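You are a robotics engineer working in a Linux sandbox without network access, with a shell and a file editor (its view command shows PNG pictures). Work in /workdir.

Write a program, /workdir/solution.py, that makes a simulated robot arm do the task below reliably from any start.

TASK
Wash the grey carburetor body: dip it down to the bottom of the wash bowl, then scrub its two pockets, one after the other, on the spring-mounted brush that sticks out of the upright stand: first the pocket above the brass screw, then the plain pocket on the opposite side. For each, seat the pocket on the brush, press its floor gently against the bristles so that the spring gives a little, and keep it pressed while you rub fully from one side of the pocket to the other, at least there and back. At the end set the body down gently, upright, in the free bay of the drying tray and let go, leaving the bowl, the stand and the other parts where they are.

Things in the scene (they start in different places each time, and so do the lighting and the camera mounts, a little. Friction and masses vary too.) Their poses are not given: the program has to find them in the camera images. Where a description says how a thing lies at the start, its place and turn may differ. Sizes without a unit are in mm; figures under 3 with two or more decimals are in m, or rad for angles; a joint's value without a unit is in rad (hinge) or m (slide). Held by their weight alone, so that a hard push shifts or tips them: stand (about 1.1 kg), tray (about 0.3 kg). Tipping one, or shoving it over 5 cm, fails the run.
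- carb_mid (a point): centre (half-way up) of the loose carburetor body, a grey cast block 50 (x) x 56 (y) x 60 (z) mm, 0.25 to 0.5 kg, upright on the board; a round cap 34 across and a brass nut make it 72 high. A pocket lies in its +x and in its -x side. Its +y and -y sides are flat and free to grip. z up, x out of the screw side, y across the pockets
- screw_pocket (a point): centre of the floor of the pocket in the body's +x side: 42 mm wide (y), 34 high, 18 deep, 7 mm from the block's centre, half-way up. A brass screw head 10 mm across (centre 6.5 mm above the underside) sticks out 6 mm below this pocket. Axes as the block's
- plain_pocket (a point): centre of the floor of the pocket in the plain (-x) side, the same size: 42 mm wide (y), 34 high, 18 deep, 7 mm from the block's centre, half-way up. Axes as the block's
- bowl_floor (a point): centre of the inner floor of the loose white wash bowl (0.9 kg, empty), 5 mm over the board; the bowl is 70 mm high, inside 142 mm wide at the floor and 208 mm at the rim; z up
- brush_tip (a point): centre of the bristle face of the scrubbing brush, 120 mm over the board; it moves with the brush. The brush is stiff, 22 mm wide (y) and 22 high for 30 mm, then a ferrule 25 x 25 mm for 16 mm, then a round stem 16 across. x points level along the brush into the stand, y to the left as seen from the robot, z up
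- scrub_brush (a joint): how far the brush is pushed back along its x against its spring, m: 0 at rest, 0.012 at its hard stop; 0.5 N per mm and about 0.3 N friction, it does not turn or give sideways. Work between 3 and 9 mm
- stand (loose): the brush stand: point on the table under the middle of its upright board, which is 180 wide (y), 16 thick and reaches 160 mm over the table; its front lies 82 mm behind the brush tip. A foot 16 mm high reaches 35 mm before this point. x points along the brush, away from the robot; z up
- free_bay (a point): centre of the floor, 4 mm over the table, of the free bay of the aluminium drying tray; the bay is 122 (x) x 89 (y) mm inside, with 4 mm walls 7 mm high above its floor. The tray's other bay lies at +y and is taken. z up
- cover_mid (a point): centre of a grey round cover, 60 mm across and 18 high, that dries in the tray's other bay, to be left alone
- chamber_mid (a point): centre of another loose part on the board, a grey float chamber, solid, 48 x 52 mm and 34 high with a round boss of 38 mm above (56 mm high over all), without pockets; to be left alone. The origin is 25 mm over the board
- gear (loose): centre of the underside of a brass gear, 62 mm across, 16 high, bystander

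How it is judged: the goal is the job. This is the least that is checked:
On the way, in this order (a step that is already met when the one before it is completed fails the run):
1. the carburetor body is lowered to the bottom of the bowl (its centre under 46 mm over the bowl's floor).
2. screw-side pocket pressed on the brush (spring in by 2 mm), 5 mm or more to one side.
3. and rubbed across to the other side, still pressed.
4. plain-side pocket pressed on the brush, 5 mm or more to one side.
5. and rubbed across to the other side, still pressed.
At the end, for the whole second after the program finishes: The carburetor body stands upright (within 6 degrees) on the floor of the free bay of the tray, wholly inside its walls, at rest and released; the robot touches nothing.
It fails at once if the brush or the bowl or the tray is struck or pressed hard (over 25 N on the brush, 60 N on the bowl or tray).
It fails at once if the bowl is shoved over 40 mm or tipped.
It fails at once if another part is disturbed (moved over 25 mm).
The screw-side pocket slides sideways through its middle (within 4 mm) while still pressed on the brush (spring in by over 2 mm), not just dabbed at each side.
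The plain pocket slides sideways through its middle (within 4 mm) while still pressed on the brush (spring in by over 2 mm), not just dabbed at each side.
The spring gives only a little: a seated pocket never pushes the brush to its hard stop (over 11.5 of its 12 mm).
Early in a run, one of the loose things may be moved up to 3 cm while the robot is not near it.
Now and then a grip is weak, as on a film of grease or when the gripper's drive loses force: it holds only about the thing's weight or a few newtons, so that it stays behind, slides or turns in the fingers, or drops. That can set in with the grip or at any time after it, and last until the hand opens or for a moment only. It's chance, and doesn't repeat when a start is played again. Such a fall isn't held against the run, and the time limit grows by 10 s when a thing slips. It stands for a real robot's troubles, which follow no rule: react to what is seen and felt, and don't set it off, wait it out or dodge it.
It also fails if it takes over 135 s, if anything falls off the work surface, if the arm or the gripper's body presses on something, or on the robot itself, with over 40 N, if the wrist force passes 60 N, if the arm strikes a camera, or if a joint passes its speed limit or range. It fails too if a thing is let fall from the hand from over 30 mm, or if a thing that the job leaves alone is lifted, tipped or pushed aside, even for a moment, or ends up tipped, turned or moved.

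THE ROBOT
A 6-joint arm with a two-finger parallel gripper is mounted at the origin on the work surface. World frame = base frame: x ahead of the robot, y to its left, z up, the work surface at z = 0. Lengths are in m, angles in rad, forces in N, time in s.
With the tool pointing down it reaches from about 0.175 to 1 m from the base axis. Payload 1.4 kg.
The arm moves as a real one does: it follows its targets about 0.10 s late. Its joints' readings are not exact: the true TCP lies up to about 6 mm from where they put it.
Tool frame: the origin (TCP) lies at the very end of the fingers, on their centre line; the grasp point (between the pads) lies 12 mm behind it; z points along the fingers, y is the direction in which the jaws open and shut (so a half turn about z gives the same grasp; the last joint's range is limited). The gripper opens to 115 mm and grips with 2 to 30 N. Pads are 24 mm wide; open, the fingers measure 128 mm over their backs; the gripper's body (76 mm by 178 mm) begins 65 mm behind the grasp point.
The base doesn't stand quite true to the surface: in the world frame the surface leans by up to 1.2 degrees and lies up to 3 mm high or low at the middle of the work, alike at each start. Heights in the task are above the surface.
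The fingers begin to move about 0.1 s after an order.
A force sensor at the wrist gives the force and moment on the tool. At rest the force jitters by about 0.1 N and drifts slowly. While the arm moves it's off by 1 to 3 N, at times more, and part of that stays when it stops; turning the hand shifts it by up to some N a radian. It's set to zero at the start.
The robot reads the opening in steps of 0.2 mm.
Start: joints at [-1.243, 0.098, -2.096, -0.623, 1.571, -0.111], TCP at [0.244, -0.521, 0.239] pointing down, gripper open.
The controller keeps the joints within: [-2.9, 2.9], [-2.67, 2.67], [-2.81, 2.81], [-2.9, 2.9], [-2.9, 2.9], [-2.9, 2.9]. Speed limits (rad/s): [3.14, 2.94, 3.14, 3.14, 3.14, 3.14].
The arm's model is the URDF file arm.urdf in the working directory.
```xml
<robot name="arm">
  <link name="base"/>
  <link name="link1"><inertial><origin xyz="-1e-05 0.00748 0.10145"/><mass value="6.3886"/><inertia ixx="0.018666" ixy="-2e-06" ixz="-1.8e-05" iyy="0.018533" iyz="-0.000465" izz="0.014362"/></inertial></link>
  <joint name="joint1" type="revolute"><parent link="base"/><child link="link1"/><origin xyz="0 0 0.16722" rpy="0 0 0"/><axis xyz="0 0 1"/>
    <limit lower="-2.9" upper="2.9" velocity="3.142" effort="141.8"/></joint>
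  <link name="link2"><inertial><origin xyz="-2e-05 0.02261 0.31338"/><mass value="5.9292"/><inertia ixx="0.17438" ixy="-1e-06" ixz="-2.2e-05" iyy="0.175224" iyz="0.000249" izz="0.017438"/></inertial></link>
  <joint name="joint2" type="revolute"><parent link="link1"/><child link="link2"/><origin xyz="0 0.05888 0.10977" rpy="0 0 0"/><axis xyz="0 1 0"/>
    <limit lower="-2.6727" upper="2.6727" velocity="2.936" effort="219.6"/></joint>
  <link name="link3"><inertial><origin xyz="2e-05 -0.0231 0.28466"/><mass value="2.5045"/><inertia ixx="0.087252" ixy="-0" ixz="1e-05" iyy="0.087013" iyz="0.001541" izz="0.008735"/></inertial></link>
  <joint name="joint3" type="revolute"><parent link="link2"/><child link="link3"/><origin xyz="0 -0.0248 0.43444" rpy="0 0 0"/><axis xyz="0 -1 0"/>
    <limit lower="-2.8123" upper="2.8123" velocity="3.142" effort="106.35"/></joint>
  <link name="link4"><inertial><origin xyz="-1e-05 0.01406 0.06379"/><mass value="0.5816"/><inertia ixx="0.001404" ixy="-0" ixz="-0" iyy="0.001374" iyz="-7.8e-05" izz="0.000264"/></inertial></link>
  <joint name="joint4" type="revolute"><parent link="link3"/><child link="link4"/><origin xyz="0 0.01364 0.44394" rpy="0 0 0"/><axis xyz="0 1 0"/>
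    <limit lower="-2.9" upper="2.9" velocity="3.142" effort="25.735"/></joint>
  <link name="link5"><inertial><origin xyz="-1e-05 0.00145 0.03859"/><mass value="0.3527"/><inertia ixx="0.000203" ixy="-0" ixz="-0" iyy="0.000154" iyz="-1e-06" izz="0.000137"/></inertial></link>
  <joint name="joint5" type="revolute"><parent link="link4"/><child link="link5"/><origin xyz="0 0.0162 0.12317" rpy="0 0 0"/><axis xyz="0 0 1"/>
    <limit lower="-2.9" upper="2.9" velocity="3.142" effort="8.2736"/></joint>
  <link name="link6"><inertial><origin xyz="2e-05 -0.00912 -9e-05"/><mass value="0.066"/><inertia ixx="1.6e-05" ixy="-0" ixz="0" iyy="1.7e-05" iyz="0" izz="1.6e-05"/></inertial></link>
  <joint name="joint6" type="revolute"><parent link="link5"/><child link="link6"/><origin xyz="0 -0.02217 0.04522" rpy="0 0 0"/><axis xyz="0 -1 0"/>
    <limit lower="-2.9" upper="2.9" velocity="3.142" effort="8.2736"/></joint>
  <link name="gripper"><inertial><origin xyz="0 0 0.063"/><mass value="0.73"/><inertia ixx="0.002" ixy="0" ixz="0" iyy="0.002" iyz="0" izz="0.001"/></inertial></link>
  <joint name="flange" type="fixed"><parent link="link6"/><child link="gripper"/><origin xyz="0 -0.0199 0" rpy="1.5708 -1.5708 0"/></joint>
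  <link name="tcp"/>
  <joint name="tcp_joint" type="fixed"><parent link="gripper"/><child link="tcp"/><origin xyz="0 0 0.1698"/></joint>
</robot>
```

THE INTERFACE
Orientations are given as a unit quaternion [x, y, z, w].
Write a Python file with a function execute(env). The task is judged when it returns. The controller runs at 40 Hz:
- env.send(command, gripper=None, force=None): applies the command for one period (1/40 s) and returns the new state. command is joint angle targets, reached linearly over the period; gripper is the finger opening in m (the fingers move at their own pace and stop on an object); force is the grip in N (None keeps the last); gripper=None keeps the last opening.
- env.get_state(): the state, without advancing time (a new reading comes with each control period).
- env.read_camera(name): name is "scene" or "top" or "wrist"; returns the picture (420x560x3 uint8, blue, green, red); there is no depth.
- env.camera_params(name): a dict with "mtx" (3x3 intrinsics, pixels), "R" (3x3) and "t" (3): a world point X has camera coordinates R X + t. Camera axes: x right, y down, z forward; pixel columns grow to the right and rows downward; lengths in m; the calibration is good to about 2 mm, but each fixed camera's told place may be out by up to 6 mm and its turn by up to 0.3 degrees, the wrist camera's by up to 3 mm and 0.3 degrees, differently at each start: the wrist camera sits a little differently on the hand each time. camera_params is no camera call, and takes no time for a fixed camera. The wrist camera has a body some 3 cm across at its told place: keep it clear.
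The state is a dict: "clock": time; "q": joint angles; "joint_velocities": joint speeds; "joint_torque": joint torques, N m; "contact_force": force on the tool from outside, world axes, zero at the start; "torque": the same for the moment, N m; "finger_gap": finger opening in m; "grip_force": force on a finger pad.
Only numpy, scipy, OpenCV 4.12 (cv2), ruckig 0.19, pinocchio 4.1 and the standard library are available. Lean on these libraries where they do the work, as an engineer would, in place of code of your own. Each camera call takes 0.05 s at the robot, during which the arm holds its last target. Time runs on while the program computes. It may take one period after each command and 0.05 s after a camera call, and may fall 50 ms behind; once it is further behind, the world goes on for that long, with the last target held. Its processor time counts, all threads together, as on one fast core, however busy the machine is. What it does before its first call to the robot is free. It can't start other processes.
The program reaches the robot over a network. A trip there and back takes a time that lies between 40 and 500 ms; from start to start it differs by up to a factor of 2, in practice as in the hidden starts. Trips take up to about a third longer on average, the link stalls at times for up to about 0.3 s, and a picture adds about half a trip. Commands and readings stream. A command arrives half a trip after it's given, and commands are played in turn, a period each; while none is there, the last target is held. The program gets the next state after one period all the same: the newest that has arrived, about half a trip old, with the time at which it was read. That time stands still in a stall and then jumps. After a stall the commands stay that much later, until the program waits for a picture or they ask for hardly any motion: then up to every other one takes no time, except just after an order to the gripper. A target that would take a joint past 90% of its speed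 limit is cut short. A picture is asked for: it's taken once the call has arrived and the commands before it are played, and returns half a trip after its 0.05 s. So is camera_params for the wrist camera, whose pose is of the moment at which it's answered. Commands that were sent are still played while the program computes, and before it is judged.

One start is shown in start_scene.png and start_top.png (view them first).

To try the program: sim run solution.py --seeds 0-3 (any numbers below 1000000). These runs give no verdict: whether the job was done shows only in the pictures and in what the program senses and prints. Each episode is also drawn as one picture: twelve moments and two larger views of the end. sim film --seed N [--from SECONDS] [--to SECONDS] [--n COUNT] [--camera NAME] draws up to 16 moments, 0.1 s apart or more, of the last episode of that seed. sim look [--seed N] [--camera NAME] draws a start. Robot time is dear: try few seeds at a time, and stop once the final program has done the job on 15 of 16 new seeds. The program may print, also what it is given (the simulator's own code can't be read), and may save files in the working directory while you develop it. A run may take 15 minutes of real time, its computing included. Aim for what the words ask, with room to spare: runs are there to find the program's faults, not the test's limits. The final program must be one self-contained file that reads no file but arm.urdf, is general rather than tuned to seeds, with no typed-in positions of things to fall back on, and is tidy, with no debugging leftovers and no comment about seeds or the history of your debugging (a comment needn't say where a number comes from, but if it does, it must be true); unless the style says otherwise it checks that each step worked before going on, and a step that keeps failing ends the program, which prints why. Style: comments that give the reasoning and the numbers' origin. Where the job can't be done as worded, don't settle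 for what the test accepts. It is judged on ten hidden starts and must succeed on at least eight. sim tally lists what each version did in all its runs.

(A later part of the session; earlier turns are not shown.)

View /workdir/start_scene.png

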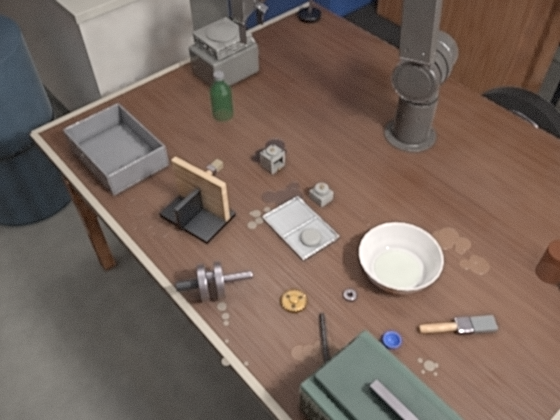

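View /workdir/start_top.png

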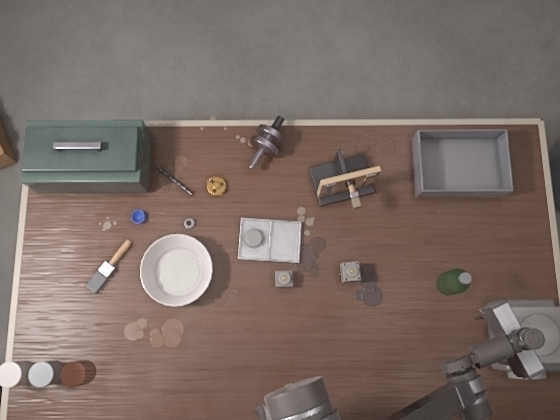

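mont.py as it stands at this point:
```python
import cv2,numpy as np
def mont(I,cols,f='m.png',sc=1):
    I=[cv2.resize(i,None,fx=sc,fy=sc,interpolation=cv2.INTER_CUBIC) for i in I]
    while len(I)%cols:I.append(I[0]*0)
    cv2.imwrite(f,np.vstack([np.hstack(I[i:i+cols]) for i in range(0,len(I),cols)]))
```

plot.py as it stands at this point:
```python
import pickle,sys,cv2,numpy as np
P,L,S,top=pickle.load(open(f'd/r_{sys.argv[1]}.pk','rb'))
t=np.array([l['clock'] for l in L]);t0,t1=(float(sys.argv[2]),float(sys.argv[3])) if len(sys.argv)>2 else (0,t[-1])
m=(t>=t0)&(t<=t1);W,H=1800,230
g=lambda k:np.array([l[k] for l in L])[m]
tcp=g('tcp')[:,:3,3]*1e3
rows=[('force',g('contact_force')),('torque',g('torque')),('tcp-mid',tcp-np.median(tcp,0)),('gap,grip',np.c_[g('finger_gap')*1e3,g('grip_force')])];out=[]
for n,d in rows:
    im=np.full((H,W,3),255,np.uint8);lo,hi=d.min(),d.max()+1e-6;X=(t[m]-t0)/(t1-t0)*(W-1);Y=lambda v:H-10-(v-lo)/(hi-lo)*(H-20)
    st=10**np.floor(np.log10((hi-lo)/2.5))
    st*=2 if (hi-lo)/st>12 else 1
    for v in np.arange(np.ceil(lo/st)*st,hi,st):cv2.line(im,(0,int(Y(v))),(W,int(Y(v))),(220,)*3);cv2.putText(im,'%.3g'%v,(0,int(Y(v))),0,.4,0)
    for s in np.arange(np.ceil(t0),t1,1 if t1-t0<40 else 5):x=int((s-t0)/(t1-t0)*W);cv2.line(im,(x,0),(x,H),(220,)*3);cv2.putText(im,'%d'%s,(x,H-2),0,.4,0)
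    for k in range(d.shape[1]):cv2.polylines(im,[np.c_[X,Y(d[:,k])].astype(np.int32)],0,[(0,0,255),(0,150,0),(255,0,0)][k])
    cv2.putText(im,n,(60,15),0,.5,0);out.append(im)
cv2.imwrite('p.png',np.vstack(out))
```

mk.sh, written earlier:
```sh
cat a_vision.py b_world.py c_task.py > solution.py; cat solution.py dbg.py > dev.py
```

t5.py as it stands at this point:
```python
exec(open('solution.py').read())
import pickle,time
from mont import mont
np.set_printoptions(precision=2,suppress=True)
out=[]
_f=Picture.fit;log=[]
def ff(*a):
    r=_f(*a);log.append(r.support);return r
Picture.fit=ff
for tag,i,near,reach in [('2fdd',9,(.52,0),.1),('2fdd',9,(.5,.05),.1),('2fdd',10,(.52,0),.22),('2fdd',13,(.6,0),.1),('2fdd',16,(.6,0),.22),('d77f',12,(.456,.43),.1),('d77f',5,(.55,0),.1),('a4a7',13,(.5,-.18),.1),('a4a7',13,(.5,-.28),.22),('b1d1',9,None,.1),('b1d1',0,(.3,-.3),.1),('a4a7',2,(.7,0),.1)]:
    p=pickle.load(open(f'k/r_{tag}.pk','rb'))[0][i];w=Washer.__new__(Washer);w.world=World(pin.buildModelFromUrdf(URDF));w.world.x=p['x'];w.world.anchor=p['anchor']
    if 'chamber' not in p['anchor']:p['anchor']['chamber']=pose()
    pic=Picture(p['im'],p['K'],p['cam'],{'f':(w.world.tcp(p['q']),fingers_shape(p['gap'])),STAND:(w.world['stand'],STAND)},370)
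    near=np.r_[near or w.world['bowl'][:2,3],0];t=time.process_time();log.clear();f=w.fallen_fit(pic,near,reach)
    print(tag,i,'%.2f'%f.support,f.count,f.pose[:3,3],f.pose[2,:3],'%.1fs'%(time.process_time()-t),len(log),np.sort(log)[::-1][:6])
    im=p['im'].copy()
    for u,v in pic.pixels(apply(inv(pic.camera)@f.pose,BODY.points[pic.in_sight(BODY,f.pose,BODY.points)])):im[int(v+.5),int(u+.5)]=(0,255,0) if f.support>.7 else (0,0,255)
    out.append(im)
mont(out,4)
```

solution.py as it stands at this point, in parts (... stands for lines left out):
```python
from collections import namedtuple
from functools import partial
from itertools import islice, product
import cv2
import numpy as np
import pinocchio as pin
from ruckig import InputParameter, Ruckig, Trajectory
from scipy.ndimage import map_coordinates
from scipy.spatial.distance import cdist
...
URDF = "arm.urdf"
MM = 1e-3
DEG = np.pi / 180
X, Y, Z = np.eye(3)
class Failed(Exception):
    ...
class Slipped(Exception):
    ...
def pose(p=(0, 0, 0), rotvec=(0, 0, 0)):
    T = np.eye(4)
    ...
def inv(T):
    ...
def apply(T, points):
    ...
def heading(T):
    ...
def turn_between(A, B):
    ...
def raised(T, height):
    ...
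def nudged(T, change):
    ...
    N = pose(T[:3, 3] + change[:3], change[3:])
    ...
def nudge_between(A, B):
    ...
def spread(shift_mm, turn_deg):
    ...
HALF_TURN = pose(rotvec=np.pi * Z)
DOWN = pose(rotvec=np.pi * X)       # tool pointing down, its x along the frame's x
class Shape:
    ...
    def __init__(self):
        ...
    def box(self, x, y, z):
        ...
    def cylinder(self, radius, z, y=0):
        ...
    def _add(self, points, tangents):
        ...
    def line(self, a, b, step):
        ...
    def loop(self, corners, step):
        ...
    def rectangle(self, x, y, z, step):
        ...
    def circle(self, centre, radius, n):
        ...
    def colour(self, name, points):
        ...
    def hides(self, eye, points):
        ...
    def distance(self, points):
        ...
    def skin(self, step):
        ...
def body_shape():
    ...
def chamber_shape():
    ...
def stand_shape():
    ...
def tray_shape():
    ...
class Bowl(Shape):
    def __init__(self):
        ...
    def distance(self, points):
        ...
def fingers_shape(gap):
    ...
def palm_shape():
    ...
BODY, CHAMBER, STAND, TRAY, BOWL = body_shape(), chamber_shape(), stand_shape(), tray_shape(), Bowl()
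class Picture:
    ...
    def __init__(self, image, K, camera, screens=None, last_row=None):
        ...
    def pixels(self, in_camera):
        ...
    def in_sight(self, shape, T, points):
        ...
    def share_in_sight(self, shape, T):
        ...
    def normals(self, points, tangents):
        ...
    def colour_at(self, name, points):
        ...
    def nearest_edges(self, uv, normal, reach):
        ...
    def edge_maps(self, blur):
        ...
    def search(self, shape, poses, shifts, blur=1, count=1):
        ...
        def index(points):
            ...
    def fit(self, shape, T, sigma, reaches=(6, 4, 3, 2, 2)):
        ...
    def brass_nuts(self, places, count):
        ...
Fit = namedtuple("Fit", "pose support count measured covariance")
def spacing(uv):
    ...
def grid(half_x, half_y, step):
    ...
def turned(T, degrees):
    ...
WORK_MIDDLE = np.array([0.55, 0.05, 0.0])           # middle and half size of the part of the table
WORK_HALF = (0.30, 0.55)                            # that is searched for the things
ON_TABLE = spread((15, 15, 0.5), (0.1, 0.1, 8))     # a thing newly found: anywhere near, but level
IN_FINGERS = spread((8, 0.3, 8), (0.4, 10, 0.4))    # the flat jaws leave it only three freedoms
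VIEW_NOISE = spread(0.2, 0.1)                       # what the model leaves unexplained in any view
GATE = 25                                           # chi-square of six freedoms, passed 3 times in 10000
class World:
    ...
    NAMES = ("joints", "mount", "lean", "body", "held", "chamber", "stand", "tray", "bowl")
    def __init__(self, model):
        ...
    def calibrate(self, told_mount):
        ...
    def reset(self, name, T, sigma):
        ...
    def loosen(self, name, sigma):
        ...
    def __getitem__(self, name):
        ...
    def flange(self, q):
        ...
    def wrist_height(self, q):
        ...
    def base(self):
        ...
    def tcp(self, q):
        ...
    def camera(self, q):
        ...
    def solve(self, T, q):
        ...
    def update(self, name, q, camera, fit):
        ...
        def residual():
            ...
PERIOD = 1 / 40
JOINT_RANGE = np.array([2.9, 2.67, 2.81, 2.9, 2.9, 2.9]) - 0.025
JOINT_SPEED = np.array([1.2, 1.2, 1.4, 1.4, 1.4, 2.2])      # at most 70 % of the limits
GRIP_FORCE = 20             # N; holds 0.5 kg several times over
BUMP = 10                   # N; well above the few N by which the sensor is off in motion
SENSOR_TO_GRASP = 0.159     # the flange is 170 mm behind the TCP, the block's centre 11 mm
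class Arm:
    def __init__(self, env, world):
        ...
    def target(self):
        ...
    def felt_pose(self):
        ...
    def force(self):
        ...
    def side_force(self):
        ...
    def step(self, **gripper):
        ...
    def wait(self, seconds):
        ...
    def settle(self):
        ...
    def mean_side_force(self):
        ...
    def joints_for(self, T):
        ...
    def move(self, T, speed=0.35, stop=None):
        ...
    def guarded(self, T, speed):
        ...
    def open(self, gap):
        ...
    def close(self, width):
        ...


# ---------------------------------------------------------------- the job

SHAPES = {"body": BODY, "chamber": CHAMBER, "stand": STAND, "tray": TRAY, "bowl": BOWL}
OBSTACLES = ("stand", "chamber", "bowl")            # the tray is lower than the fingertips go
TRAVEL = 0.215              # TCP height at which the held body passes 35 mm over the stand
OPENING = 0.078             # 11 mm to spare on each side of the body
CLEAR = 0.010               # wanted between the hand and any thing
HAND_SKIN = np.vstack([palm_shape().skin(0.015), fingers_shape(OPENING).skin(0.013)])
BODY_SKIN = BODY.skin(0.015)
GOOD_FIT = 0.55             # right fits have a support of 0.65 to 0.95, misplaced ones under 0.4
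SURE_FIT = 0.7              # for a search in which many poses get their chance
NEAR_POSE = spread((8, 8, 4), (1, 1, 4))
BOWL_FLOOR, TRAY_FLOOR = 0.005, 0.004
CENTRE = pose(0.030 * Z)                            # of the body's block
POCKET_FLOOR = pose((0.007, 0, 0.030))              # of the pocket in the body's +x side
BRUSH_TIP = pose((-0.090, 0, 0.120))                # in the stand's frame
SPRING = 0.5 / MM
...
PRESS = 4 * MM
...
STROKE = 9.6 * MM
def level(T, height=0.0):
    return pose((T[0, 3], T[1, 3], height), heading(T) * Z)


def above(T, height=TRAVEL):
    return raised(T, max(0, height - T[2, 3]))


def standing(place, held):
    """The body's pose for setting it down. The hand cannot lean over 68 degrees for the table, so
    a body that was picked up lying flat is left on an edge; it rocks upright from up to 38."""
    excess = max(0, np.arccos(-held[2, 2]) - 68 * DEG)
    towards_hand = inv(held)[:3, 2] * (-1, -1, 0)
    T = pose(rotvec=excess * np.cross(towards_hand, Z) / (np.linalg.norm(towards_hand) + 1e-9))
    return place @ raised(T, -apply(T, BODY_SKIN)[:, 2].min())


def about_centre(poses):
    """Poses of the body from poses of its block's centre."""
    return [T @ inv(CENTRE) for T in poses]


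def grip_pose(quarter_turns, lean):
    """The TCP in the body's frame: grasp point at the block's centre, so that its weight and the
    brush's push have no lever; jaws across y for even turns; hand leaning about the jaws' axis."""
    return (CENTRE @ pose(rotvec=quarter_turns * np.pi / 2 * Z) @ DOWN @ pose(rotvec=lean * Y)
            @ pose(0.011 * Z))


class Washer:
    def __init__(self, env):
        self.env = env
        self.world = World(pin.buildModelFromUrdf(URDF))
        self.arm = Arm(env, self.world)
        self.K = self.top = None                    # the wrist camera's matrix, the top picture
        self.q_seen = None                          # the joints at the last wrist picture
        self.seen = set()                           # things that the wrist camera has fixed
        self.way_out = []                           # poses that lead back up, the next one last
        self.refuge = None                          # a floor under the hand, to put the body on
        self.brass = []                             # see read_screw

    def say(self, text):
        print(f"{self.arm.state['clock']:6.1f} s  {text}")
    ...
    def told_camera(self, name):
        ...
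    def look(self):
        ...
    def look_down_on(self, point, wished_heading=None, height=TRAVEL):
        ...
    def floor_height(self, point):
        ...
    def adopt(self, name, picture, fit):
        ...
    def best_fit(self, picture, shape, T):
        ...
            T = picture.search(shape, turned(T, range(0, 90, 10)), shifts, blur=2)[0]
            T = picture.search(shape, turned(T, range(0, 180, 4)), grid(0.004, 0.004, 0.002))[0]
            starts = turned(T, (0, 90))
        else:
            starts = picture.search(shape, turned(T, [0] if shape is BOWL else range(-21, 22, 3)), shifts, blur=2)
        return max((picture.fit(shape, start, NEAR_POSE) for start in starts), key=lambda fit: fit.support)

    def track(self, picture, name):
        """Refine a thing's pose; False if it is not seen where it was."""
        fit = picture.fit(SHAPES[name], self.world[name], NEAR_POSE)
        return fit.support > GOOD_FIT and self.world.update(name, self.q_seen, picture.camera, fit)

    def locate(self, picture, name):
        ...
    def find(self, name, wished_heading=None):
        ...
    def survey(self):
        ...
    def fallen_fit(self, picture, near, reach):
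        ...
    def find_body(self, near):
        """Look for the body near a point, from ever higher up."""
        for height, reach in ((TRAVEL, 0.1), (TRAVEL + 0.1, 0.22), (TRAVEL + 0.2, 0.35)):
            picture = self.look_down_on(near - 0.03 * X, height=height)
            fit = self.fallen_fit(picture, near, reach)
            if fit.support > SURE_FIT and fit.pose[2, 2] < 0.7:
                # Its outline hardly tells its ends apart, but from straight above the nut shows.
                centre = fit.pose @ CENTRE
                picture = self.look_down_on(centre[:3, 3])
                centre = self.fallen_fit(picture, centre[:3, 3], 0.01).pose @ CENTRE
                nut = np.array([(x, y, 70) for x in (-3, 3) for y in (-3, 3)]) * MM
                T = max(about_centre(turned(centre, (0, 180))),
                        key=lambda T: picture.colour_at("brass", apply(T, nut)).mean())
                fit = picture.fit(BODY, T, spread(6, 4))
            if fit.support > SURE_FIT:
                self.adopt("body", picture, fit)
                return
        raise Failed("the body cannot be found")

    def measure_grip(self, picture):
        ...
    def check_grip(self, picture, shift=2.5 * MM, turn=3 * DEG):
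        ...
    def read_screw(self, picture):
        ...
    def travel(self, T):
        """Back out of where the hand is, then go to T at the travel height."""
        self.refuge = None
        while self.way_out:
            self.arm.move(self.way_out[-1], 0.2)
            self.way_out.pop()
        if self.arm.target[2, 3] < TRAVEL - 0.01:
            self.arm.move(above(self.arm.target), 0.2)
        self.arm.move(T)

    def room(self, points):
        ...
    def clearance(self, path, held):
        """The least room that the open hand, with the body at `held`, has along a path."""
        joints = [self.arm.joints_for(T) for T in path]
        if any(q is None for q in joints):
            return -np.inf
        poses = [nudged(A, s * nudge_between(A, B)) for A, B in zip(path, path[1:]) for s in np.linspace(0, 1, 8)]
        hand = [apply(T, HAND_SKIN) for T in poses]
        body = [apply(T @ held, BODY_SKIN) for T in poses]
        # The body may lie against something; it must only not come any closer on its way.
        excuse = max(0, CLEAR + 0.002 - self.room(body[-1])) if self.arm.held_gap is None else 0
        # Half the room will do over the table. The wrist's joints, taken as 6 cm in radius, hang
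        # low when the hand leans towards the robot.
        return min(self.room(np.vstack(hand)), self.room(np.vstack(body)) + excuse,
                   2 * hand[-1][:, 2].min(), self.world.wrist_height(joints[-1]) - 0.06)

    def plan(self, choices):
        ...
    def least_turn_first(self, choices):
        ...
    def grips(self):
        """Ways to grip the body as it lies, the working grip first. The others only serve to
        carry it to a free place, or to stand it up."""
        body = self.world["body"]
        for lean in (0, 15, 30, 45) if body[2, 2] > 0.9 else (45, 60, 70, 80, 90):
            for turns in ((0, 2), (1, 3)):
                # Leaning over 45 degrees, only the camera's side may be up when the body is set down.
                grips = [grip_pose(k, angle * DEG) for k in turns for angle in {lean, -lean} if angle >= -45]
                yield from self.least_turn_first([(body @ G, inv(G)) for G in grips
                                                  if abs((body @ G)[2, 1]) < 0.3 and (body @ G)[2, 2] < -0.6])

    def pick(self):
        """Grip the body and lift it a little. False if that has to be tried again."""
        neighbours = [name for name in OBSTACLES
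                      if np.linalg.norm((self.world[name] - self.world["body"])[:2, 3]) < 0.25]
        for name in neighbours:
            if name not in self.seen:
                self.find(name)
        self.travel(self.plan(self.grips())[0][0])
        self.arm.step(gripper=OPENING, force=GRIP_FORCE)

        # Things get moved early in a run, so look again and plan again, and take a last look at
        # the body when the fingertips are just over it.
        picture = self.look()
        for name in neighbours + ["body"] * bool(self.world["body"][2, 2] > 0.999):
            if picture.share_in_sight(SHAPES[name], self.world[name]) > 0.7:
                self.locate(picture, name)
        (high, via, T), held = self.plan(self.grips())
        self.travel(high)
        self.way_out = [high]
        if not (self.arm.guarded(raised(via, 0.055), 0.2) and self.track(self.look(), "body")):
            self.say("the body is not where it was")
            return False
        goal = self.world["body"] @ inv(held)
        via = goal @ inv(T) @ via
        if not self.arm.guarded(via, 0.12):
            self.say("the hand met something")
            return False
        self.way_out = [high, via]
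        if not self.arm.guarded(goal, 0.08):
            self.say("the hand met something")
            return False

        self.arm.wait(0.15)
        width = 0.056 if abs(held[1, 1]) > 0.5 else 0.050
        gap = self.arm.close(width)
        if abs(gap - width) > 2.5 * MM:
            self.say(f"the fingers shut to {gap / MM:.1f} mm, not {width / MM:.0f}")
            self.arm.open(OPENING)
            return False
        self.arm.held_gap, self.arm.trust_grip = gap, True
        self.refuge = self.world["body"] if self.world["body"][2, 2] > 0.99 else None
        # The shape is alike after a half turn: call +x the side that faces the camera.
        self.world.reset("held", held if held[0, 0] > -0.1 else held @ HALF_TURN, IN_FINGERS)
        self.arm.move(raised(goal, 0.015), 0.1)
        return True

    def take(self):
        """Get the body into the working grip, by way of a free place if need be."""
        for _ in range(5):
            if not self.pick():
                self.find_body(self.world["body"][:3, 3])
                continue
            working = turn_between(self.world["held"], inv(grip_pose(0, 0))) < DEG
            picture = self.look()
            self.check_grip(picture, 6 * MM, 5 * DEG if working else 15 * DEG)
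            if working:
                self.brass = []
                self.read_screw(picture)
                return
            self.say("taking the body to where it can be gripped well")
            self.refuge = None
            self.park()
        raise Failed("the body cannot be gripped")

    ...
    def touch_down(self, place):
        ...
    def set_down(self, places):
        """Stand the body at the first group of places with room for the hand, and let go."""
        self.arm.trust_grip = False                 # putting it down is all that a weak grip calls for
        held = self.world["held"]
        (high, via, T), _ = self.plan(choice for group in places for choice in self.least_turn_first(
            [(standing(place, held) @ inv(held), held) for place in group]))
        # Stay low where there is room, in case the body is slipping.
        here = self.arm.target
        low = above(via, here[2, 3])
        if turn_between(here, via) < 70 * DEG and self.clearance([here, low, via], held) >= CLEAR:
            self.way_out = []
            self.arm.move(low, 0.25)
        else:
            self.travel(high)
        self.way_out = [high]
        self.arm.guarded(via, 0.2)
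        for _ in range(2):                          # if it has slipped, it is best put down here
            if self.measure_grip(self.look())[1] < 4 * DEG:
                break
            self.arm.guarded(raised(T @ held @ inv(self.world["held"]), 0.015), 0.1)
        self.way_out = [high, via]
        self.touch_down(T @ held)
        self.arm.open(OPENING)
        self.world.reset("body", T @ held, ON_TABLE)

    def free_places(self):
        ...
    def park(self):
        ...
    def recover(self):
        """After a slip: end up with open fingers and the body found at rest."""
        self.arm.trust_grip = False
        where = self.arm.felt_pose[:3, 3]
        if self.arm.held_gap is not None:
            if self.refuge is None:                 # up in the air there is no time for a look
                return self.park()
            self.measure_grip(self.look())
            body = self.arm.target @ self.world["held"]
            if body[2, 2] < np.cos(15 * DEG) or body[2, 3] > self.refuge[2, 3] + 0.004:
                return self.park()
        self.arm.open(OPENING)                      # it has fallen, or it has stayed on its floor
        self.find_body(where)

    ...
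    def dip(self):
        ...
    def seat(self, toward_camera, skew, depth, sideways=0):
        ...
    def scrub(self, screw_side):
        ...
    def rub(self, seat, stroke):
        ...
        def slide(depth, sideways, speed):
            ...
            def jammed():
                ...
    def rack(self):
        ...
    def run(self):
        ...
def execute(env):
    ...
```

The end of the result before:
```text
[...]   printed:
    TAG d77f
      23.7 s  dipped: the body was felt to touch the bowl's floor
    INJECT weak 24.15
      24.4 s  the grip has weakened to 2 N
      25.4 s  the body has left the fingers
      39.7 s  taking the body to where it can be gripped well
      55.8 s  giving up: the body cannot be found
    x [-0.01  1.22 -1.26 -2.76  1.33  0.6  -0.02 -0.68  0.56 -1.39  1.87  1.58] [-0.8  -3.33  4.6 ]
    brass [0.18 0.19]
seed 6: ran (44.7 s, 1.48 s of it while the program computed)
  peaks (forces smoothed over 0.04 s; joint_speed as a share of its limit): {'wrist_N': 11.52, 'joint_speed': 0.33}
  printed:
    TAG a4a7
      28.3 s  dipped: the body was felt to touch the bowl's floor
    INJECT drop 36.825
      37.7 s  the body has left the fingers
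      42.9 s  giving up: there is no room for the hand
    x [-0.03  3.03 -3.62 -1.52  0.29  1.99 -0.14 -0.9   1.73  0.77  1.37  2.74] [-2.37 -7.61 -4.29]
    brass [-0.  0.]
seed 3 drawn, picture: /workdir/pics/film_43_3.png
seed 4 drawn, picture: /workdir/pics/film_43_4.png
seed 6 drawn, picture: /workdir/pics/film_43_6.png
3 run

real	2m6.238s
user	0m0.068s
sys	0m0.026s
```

```bash
cd /workdir; cp d/r_2fdd.pk d/r_d77f.pk d/r_a4a7.pk k/; python3 - <<'E'
import pickle,cv2,numpy as np
from mont import mont
out=[]
for t,n in (('2fdd',2),('a4a7',2),('d77f',12)):
    P=pickle.load(open(f'/workdir/d/r_{t}.pk','rb'))[0]
    for p in P[-n:]:
        im=p['im'].copy();f=max(p['fits'],key=lambda f:f[2]) if p['fits'] else None
        if f:
            for u,v in f[4]:im[int(v+.5),int(u+.5)]=(0,255,0)
        cv2.putText(im,'%s %.1f %.2f'%(t,p['t'],f[2] if f else 0),(5,20),0,.6,(0,255,255),2);out.append(im)
mont(out,4)
E
python3 plot.py d77f 22 56; sim film --seed 4 --from 36 --to 52 --n 16
```

View /workdir/m.png

View /workdir/p.png

```text
picture: /workdir/pics/part_1_4.png
```

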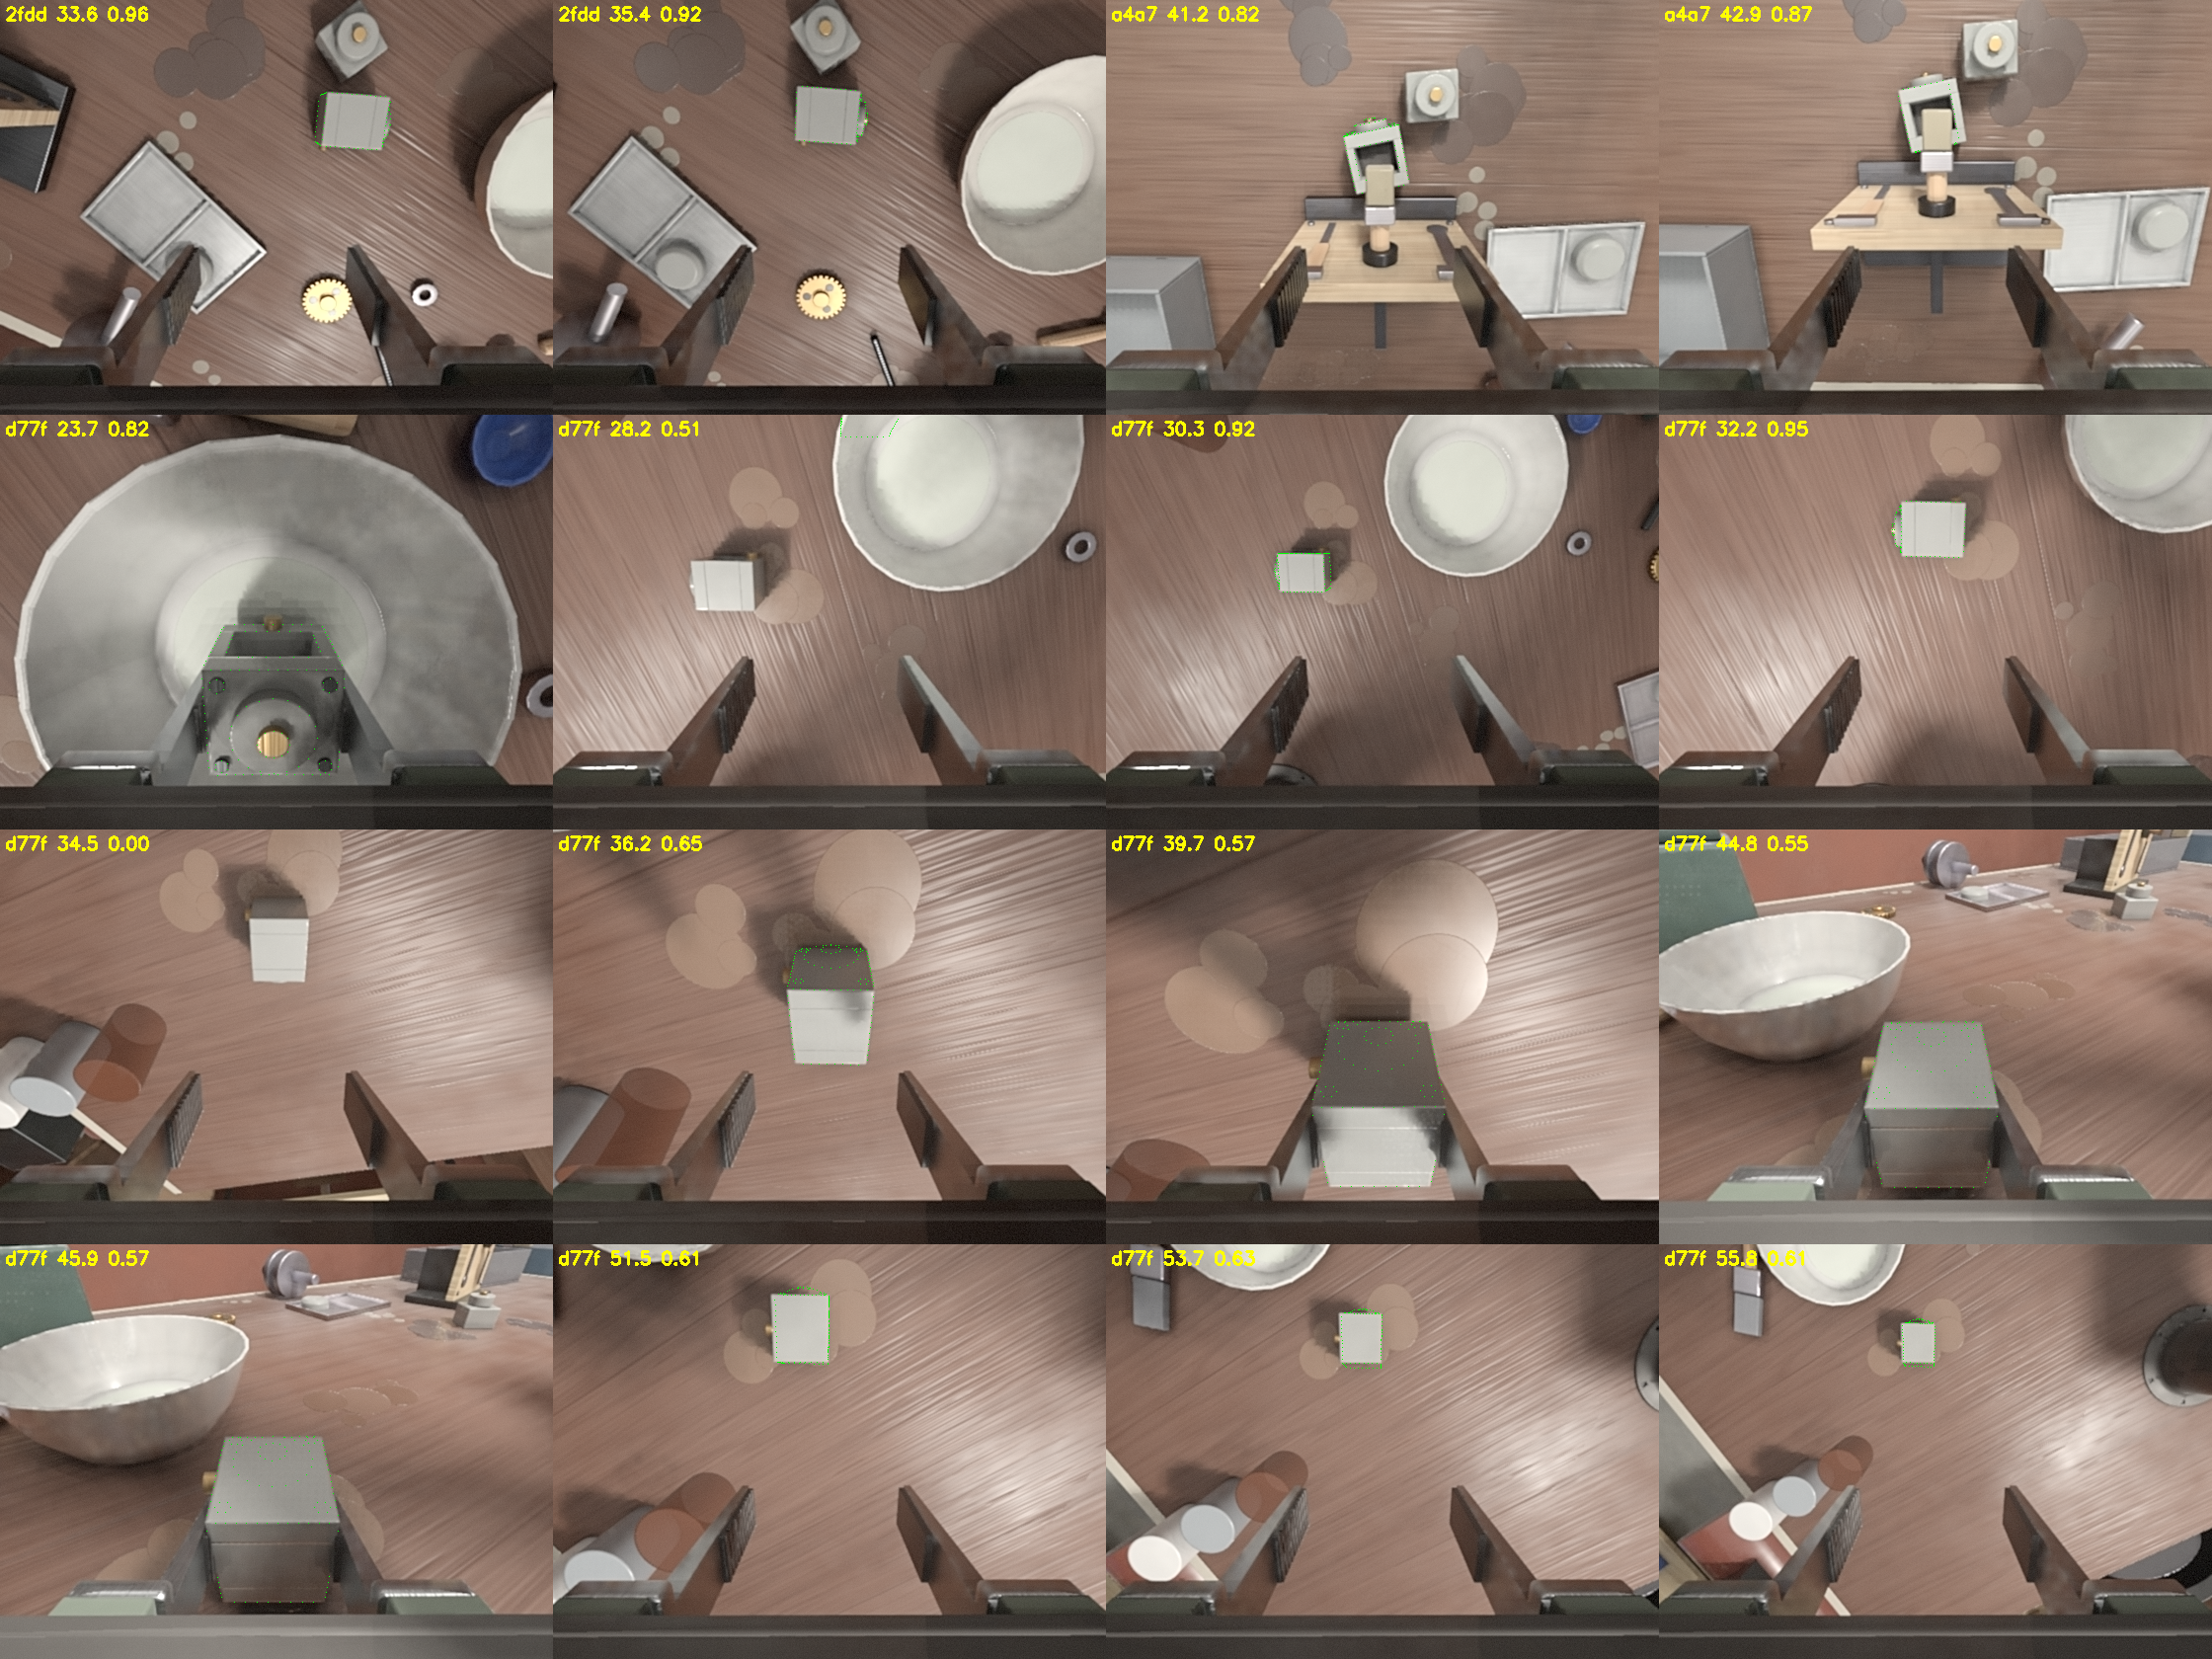

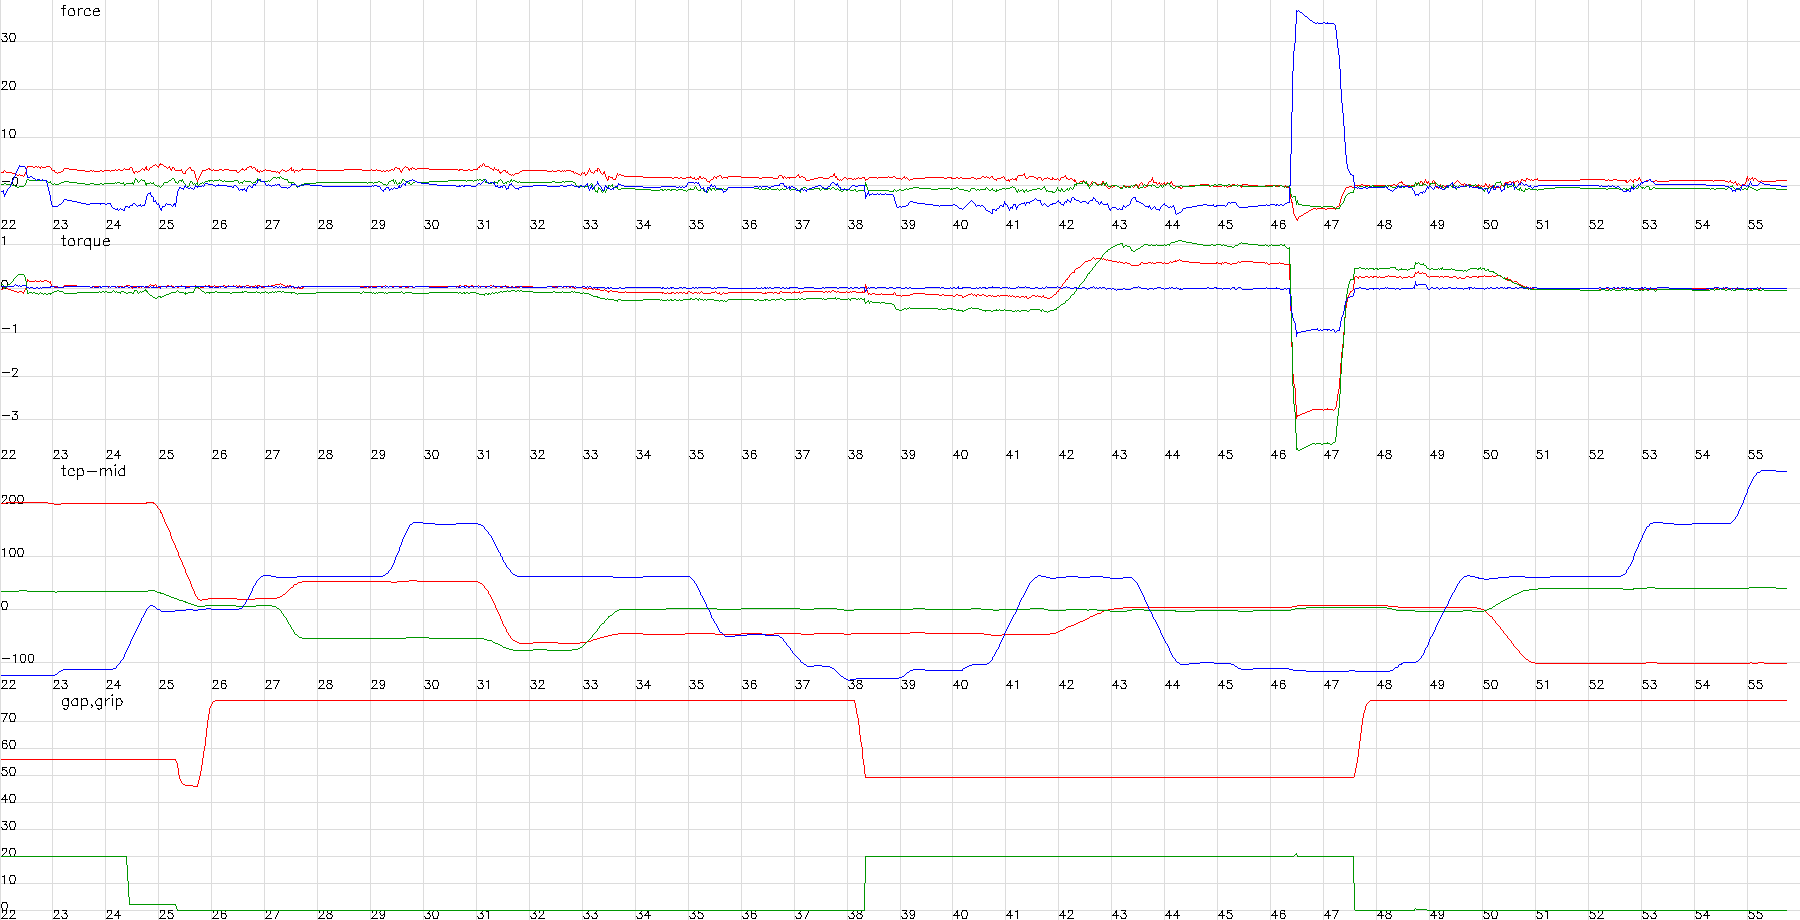

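```bash
cd /workdir; python3 - <<'E'
s=open('c_task.py').read()
def rep(a,b):
    global s
    assert a in s,a
    s=s.replace(a,b)
a=s.index("                # Its outline hardly");b=s.index("            if fit.support > SURE_FIT:\n                self.adopt")
s=s[:a]+'''                # Seen aslant it may hide its cap; from straight above, its two ends can be told apart.
                centre = (fit.pose @ CENTRE)[:3, 3]
                picture = self.look_down_on(centre)
                fit = self.fallen_fit(picture, centre, 0.01)
'''+s[b:]
rep('''        self.refuge = None
        while self.way_out:
            self.arm.move(self.way_out[-1], 0.2)
            self.way_out.pop()
''','''        while self.way_out:
            self.arm.move(self.way_out[-1], 0.2)
            self.way_out.pop()
        self.refuge = None
''')
rep("OPENING = 0.078             # 11 mm to spare on each side of the body\n","SPARE = 0.007               # between each open finger and the body, which is sighted to a mm or two\n")
rep("HAND_SKIN = np.vstack([palm_shape().skin(0.015), fingers_shape(OPENING).skin(0.013)])\nBODY_SKIN = BODY.skin(0.015)","PALM_SKIN, BODY_SKIN = palm_shape().skin(0.015), BODY.skin(0.015)")
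rep("        hand = [apply(T, HAND_SKIN) for T in poses]","        skin = np.vstack([PALM_SKIN, fingers_shape(opening(held)).skin(0.013)])\n        hand = [apply(T, skin) for T in poses]")
rep('''def standing(''','''def width(held):
    """Of the body between the jaws."""
    return 0.056 if abs(held[1, 1]) > 0.5 else 0.050


def opening(held):
    """The screw stands 6 mm out of a pocket side, but below where the fingers pass."""
    return width(held) + 2 * SPARE


def standing(''')
rep('''        self.arm.step(gripper=OPENING, force=GRIP_FORCE)
''','')
rep('''        self.travel(high)
        self.way_out = [high]
        if not (self''','''        self.travel(high)
        self.arm.step(gripper=opening(held), force=GRIP_FORCE)
        self.way_out = [high]
        if not (self''')
rep('''        width = 0.056 if abs(held[1, 1]) > 0.5 else 0.050
        gap = self.arm.close(width)
        if abs(gap - width) > 2.5 * MM:
            self.say(f"the fingers shut to {gap / MM:.1f} mm, not {width / MM:.0f}")
            self.arm.open(OPENING)''','''        gap = self.arm.close(width(held))
        if abs(gap - width(held)) > 2.5 * MM:
            self.say(f"the fingers shut to {gap / MM:.1f} mm, not {width(held) / MM:.0f}")
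            self.arm.open(opening(held))''')
rep("        self.arm.open(OPENING)\n        self.world.reset","        self.arm.open(opening(held))\n        self.world.reset")
rep("self.arm.open(OPENING)                      #","self.arm.open(opening(self.world[\"held\"]))  #")
rep('''def grip_pose(quarter_turns, lean):''','''def grip_pose(quarter_turns, lean, depth=0.011):''')
rep("@ pose(0.011 * Z))","@ pose(depth * Z))")
rep('''        for lean in (0, 15, 30, 45) if body[2, 2] > 0.9 else (45, 60, 70, 80, 90):
            for turns in ((0, 2), (1, 3)):
                # Leaning over 45 degrees, only the camera's side may be up when the body is set down.
                grips = [grip_pose(k, angle * DEG) for k in turns for angle in {lean, -lean} if angle >= -45]
                yield from self.least_turn_first([(body @ G, inv(G)) for G in grips
                                                  if abs((body @ G)[2, 1]) < 0.3 and (body @ G)[2, 2] < -0.6])
''','''        leans = (0, 15, 30, 45) if body[2, 2] > 0.9 else (45, 50, 55, 60, 68, 80, 90)
        for depth, lean, turns in product((0.011, -0.002), leans, ((0, 2), (1, 3))):
            # Leaning over 45 degrees, the hand can set the body down only with the camera on top.
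            grips = [grip_pose(k, angle * DEG, depth) for k in turns for angle in {lean, -lean} if angle >= -45]
            yield from self.least_turn_first([(body @ G, inv(G)) for G in grips
                                              if abs((body @ G)[2, 1]) < 0.3 and (body @ G)[2, 2] < -0.6])
''')
rep('''working = turn_between(self.world["held"], inv(grip_pose(0, 0))) < DEG''','''working = np.allclose(self.world["held"], inv(grip_pose(0, 0)), atol=MM)''')
rep("taken as 6 cm in radius","taken as 5 cm in radius");rep("joints[-1]) - 0.06","joints[-1]) - 0.05")
rep('''    def track(self, picture, name):''','''    def track(self, picture, name, support=GOOD_FIT):''')
rep("return fit.support > GOOD_FIT and self.world.update","return fit.support > support and self.world.update")
rep('''self.track(self.look(), "body"))''','''self.track(self.look(), "body", SURE_FIT))''')
open('c_task.py','w').write(s)
E
sh mk.sh; cat > t6.py <<'E'
exec(open('solution.py').read())
import pickle,time
np.set_printoptions(precision=3,suppress=True)
class E:
    def get_state(s):return dict(q=np.array([-1.243, 0.098, -2.096, -0.623, 1.571, -0.111]))
for tag,i in [('2fdd',-1),('a4a7',-1),('d77f',-9)]:
    p=pickle.load(open(f'k/r_{tag}.pk','rb'))[0][i];w=Washer(E());w.world.x=p['x'];w.world.anchor=p['anchor']
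    pic=Picture(p['im'],p['K'],p['cam'],{'f':(w.world.tcp(p['q']),fingers_shape(p['gap'])),STAND:(w.world['stand'],STAND)},370)
    f=max(p['fits'],key=lambda f:f[2])[1];c=f@CENTRE
    print(tag,[pic.fit(BODY,T,spread(6,4)).support for T in about_centre(turned(c,(0,180)))],(inv(w.world['stand']@BRUSH_TIP)@c)[:3,3],f[:3,2])
    w.world.reset('body',f,ON_TABLE)
    for T,h in w.grips():
        r=[]
        for side in (0,.07,-.07):
            via=pose(side * np.cross(T[:3, 1], Z) + 0.025 * Z) @ T;r.append(w.clearance([above(via),via,T],h))
        sk=apply(T,np.vstack([PALM_SKIN,fingers_shape(opening(h)).skin(.013)]))
        print('  lean %.0f'%(np.arccos(-h[2,2])/DEG),T[:3,2],np.array(r)*1e3,[round(SHAPES[n].distance(apply(inv(w.world[n]),sk))*1e3) for n in OBSTACLES],'wrist %.0f'%(1e3*w.world.wrist_height(w.arm.joints_for(T))))
E
python3 t6.py
```

```text
2fdd [np.float64(0.9046223958333333), np.float64(0.8481765834932821)] [-0.048  0.369 -0.091] [-0.475  0.88  -0.009]
  lean 45 [ 0.344 -0.625 -0.701] [1.631 1.201 1.011] [290, 2, 24] wrist 150
  lean 45 [ 0.344 -0.625 -0.701] [-7.289 -7.289 -7.289] [290, 2, -7] wrist 150
  lean 50 [ 0.314 -0.569 -0.76 ] [-2.887 -2.887 -3.889] [289, 2, -3] wrist 162
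  lean 55 [ 0.281 -0.508 -0.814] [0.333 0.333 0.333] [290, 3, 0] wrist 173
  lean 60 [ 0.247 -0.444 -0.862] [2.564 1.004 1.023] [290, 3, 12] wrist 184
  lean 68 [ 0.188 -0.333 -0.924] [1.946 1.165 0.99 ] [290, 2, 31] wrist 199
  lean 80 [ 0.093 -0.157 -0.983] [1.078 1.018 1.078] [283, 1, 57] wrist 210
  lean 90 [ 0.011 -0.004 -1.   ] [2.329 1.025 2.329] [261, 2, 76] wrist 213
  lean 45 [ 0.344 -0.625 -0.701] [3.601 3.601 1.115] [299, 4, 24] wrist 162
  lean 45 [ 0.344 -0.625 -0.701] [-4.785 -4.785 -4.785] [299, 4, -5] wrist 162
  lean 50 [ 0.314 -0.569 -0.76 ] [-2.584 -2.584 -2.584] [298, 3, -3] wrist 174
  lean 55 [ 0.281 -0.508 -0.814] [3.202 1.336 3.202] [298, 3, 10] wrist 186
  lean 60 [ 0.247 -0.444 -0.862] [3.024 1.419 3.024] [297, 3, 23] wrist 196
  lean 68 [ 0.188 -0.333 -0.924] [2.773 1.189 2.773] [296, 3, 43] wrist 212
  lean 80 [ 0.093 -0.157 -0.983] [2.483 0.991 2.483] [285, 2, 70] wrist 223
  lean 90 [ 0.011 -0.004 -1.   ] [2.329 1.47  2.329] [263, 2, 89] wrist 226
a4a7 [np.float64(0.8643951363605139), np.float64(0.7477477477477477)] [ 0.005 -0.007 -0.1  ] [ 0.976  0.215 -0.028]
  lean 45 [-0.713 -0.141 -0.687] [-7.903 -7.971 -7.999] [-8, 13, 331] wrist 146
  lean 45 [-0.713 -0.141 -0.687] [-7.903 -7.999 -7.971] [-8, 13, 331] wrist 146
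  lean 50 [-0.652 -0.126 -0.747] [-7.65  -7.988 -7.998] [-7, 13, 329] wrist 157
  lean 55 [-0.587 -0.11  -0.802] [-7.754 -7.959 -7.976] [-8, 13, 328] wrist 167
  lean 60 [-0.516 -0.094 -0.851] [-7.979 -7.979 -7.991] [-8, 13, 327] wrist 176
  lean 68 [-0.396 -0.066 -0.916] [-7.78  -7.991 -7.967] [-8, 14, 326] wrist 187
  lean 80 [-0.202 -0.021 -0.979] [-7.64  -7.639 -7.996] [-8, 15, 324] wrist 198
  lean 90 [-0.033  0.016 -0.999] [-7.528 -7.608 -7.914] [-8, 17, 323] wrist 202
  lean 45 [-0.713 -0.141 -0.687] [-7.973 -7.994 -7.973] [-8, 22, 333] wrist 155
  lean 45 [-0.713 -0.141 -0.687] [-7.973 -7.973 -7.994] [-8, 22, 333] wrist 155
  lean 50 [-0.652 -0.126 -0.747] [-7.837 -7.975 -7.997] [-8, 21, 331] wrist 167
  lean 55 [-0.587 -0.11  -0.802] [-7.585 -7.998 -7.996] [-8, 21, 330] wrist 177
  lean 60 [-0.516 -0.094 -0.851] [-7.875 -7.912 -7.985] [-8, 20, 329] wrist 187
  lean 68 [-0.396 -0.066 -0.916] [-7.762 -7.975 -7.961] [-8, 19, 327] wrist 199
  lean 80 [-0.202 -0.021 -0.979] [-7.024 -7.629 -7.979] [-7, 18, 325] wrist 211
  lean 90 [-0.033  0.016 -0.999] [-7.106 -7.97  -7.808] [-7, 18, 324] wrist 215
d77f [np.float64(0.9554905782975958), np.float64(0.8476601393959509)] [-0.101  0.771 -0.087] [-0.951  0.31  -0.007]
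  lean 45 [ 0.676 -0.222 -0.702] [30.61 30.61 30.61] [665, 528, 104] wrist 159
  lean 45 [ 0.676 -0.222 -0.702] [30.61 30.61 30.61] [665, 528, 104] wrist 159
  lean 50 [ 0.616 -0.203 -0.761] [30.846 30.846 30.846] [660, 526, 104] wrist 170
  lean 55 [ 0.55  -0.182 -0.815] [31.349 31.349 31.349] [655, 521, 104] wrist 179
  lean 60 [ 0.481 -0.159 -0.862] [32.116 32.116 32.116] [650, 516, 104] wrist 188
  lean 68 [ 0.362 -0.121 -0.924] [33.876 33.876 33.876] [641, 507, 101] wrist 199
  lean 80 [ 0.171 -0.059 -0.984] [37.672 36.407 37.672] [629, 495, 85] wrist 210
  lean 90 [ 0.006 -0.005 -1.   ] [41.79  36.407 41.79 ] [619, 485, 73] wrist 213
  lean 45 [ 0.676 -0.222 -0.702] [48.863 36.407 48.863] [673, 535, 112] wrist 168
  lean 45 [ 0.676 -0.222 -0.702] [48.863 48.863 36.407] [673, 535, 112] wrist 168
  lean 50 [ 0.616 -0.203 -0.761] [50.643 36.407 50.643] [667, 534, 112] wrist 180
  lean 55 [ 0.55  -0.182 -0.815] [52.54  36.407 52.54 ] [661, 528, 111] wrist 190
  lean 60 [ 0.481 -0.159 -0.862] [54.539 36.407 54.539] [655, 523, 110] wrist 199
  lean 68 [ 0.362 -0.121 -0.924] [57.912 36.407 57.912] [645, 513, 106] wrist 211
  lean 80 [ 0.171 -0.059 -0.984] [63.244 36.407 63.244] [631, 499, 88] wrist 223
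  lean 90 [ 0.006 -0.005 -1.   ] [67.789 36.407 67.789] [619, 487, 73] wrist 226
```

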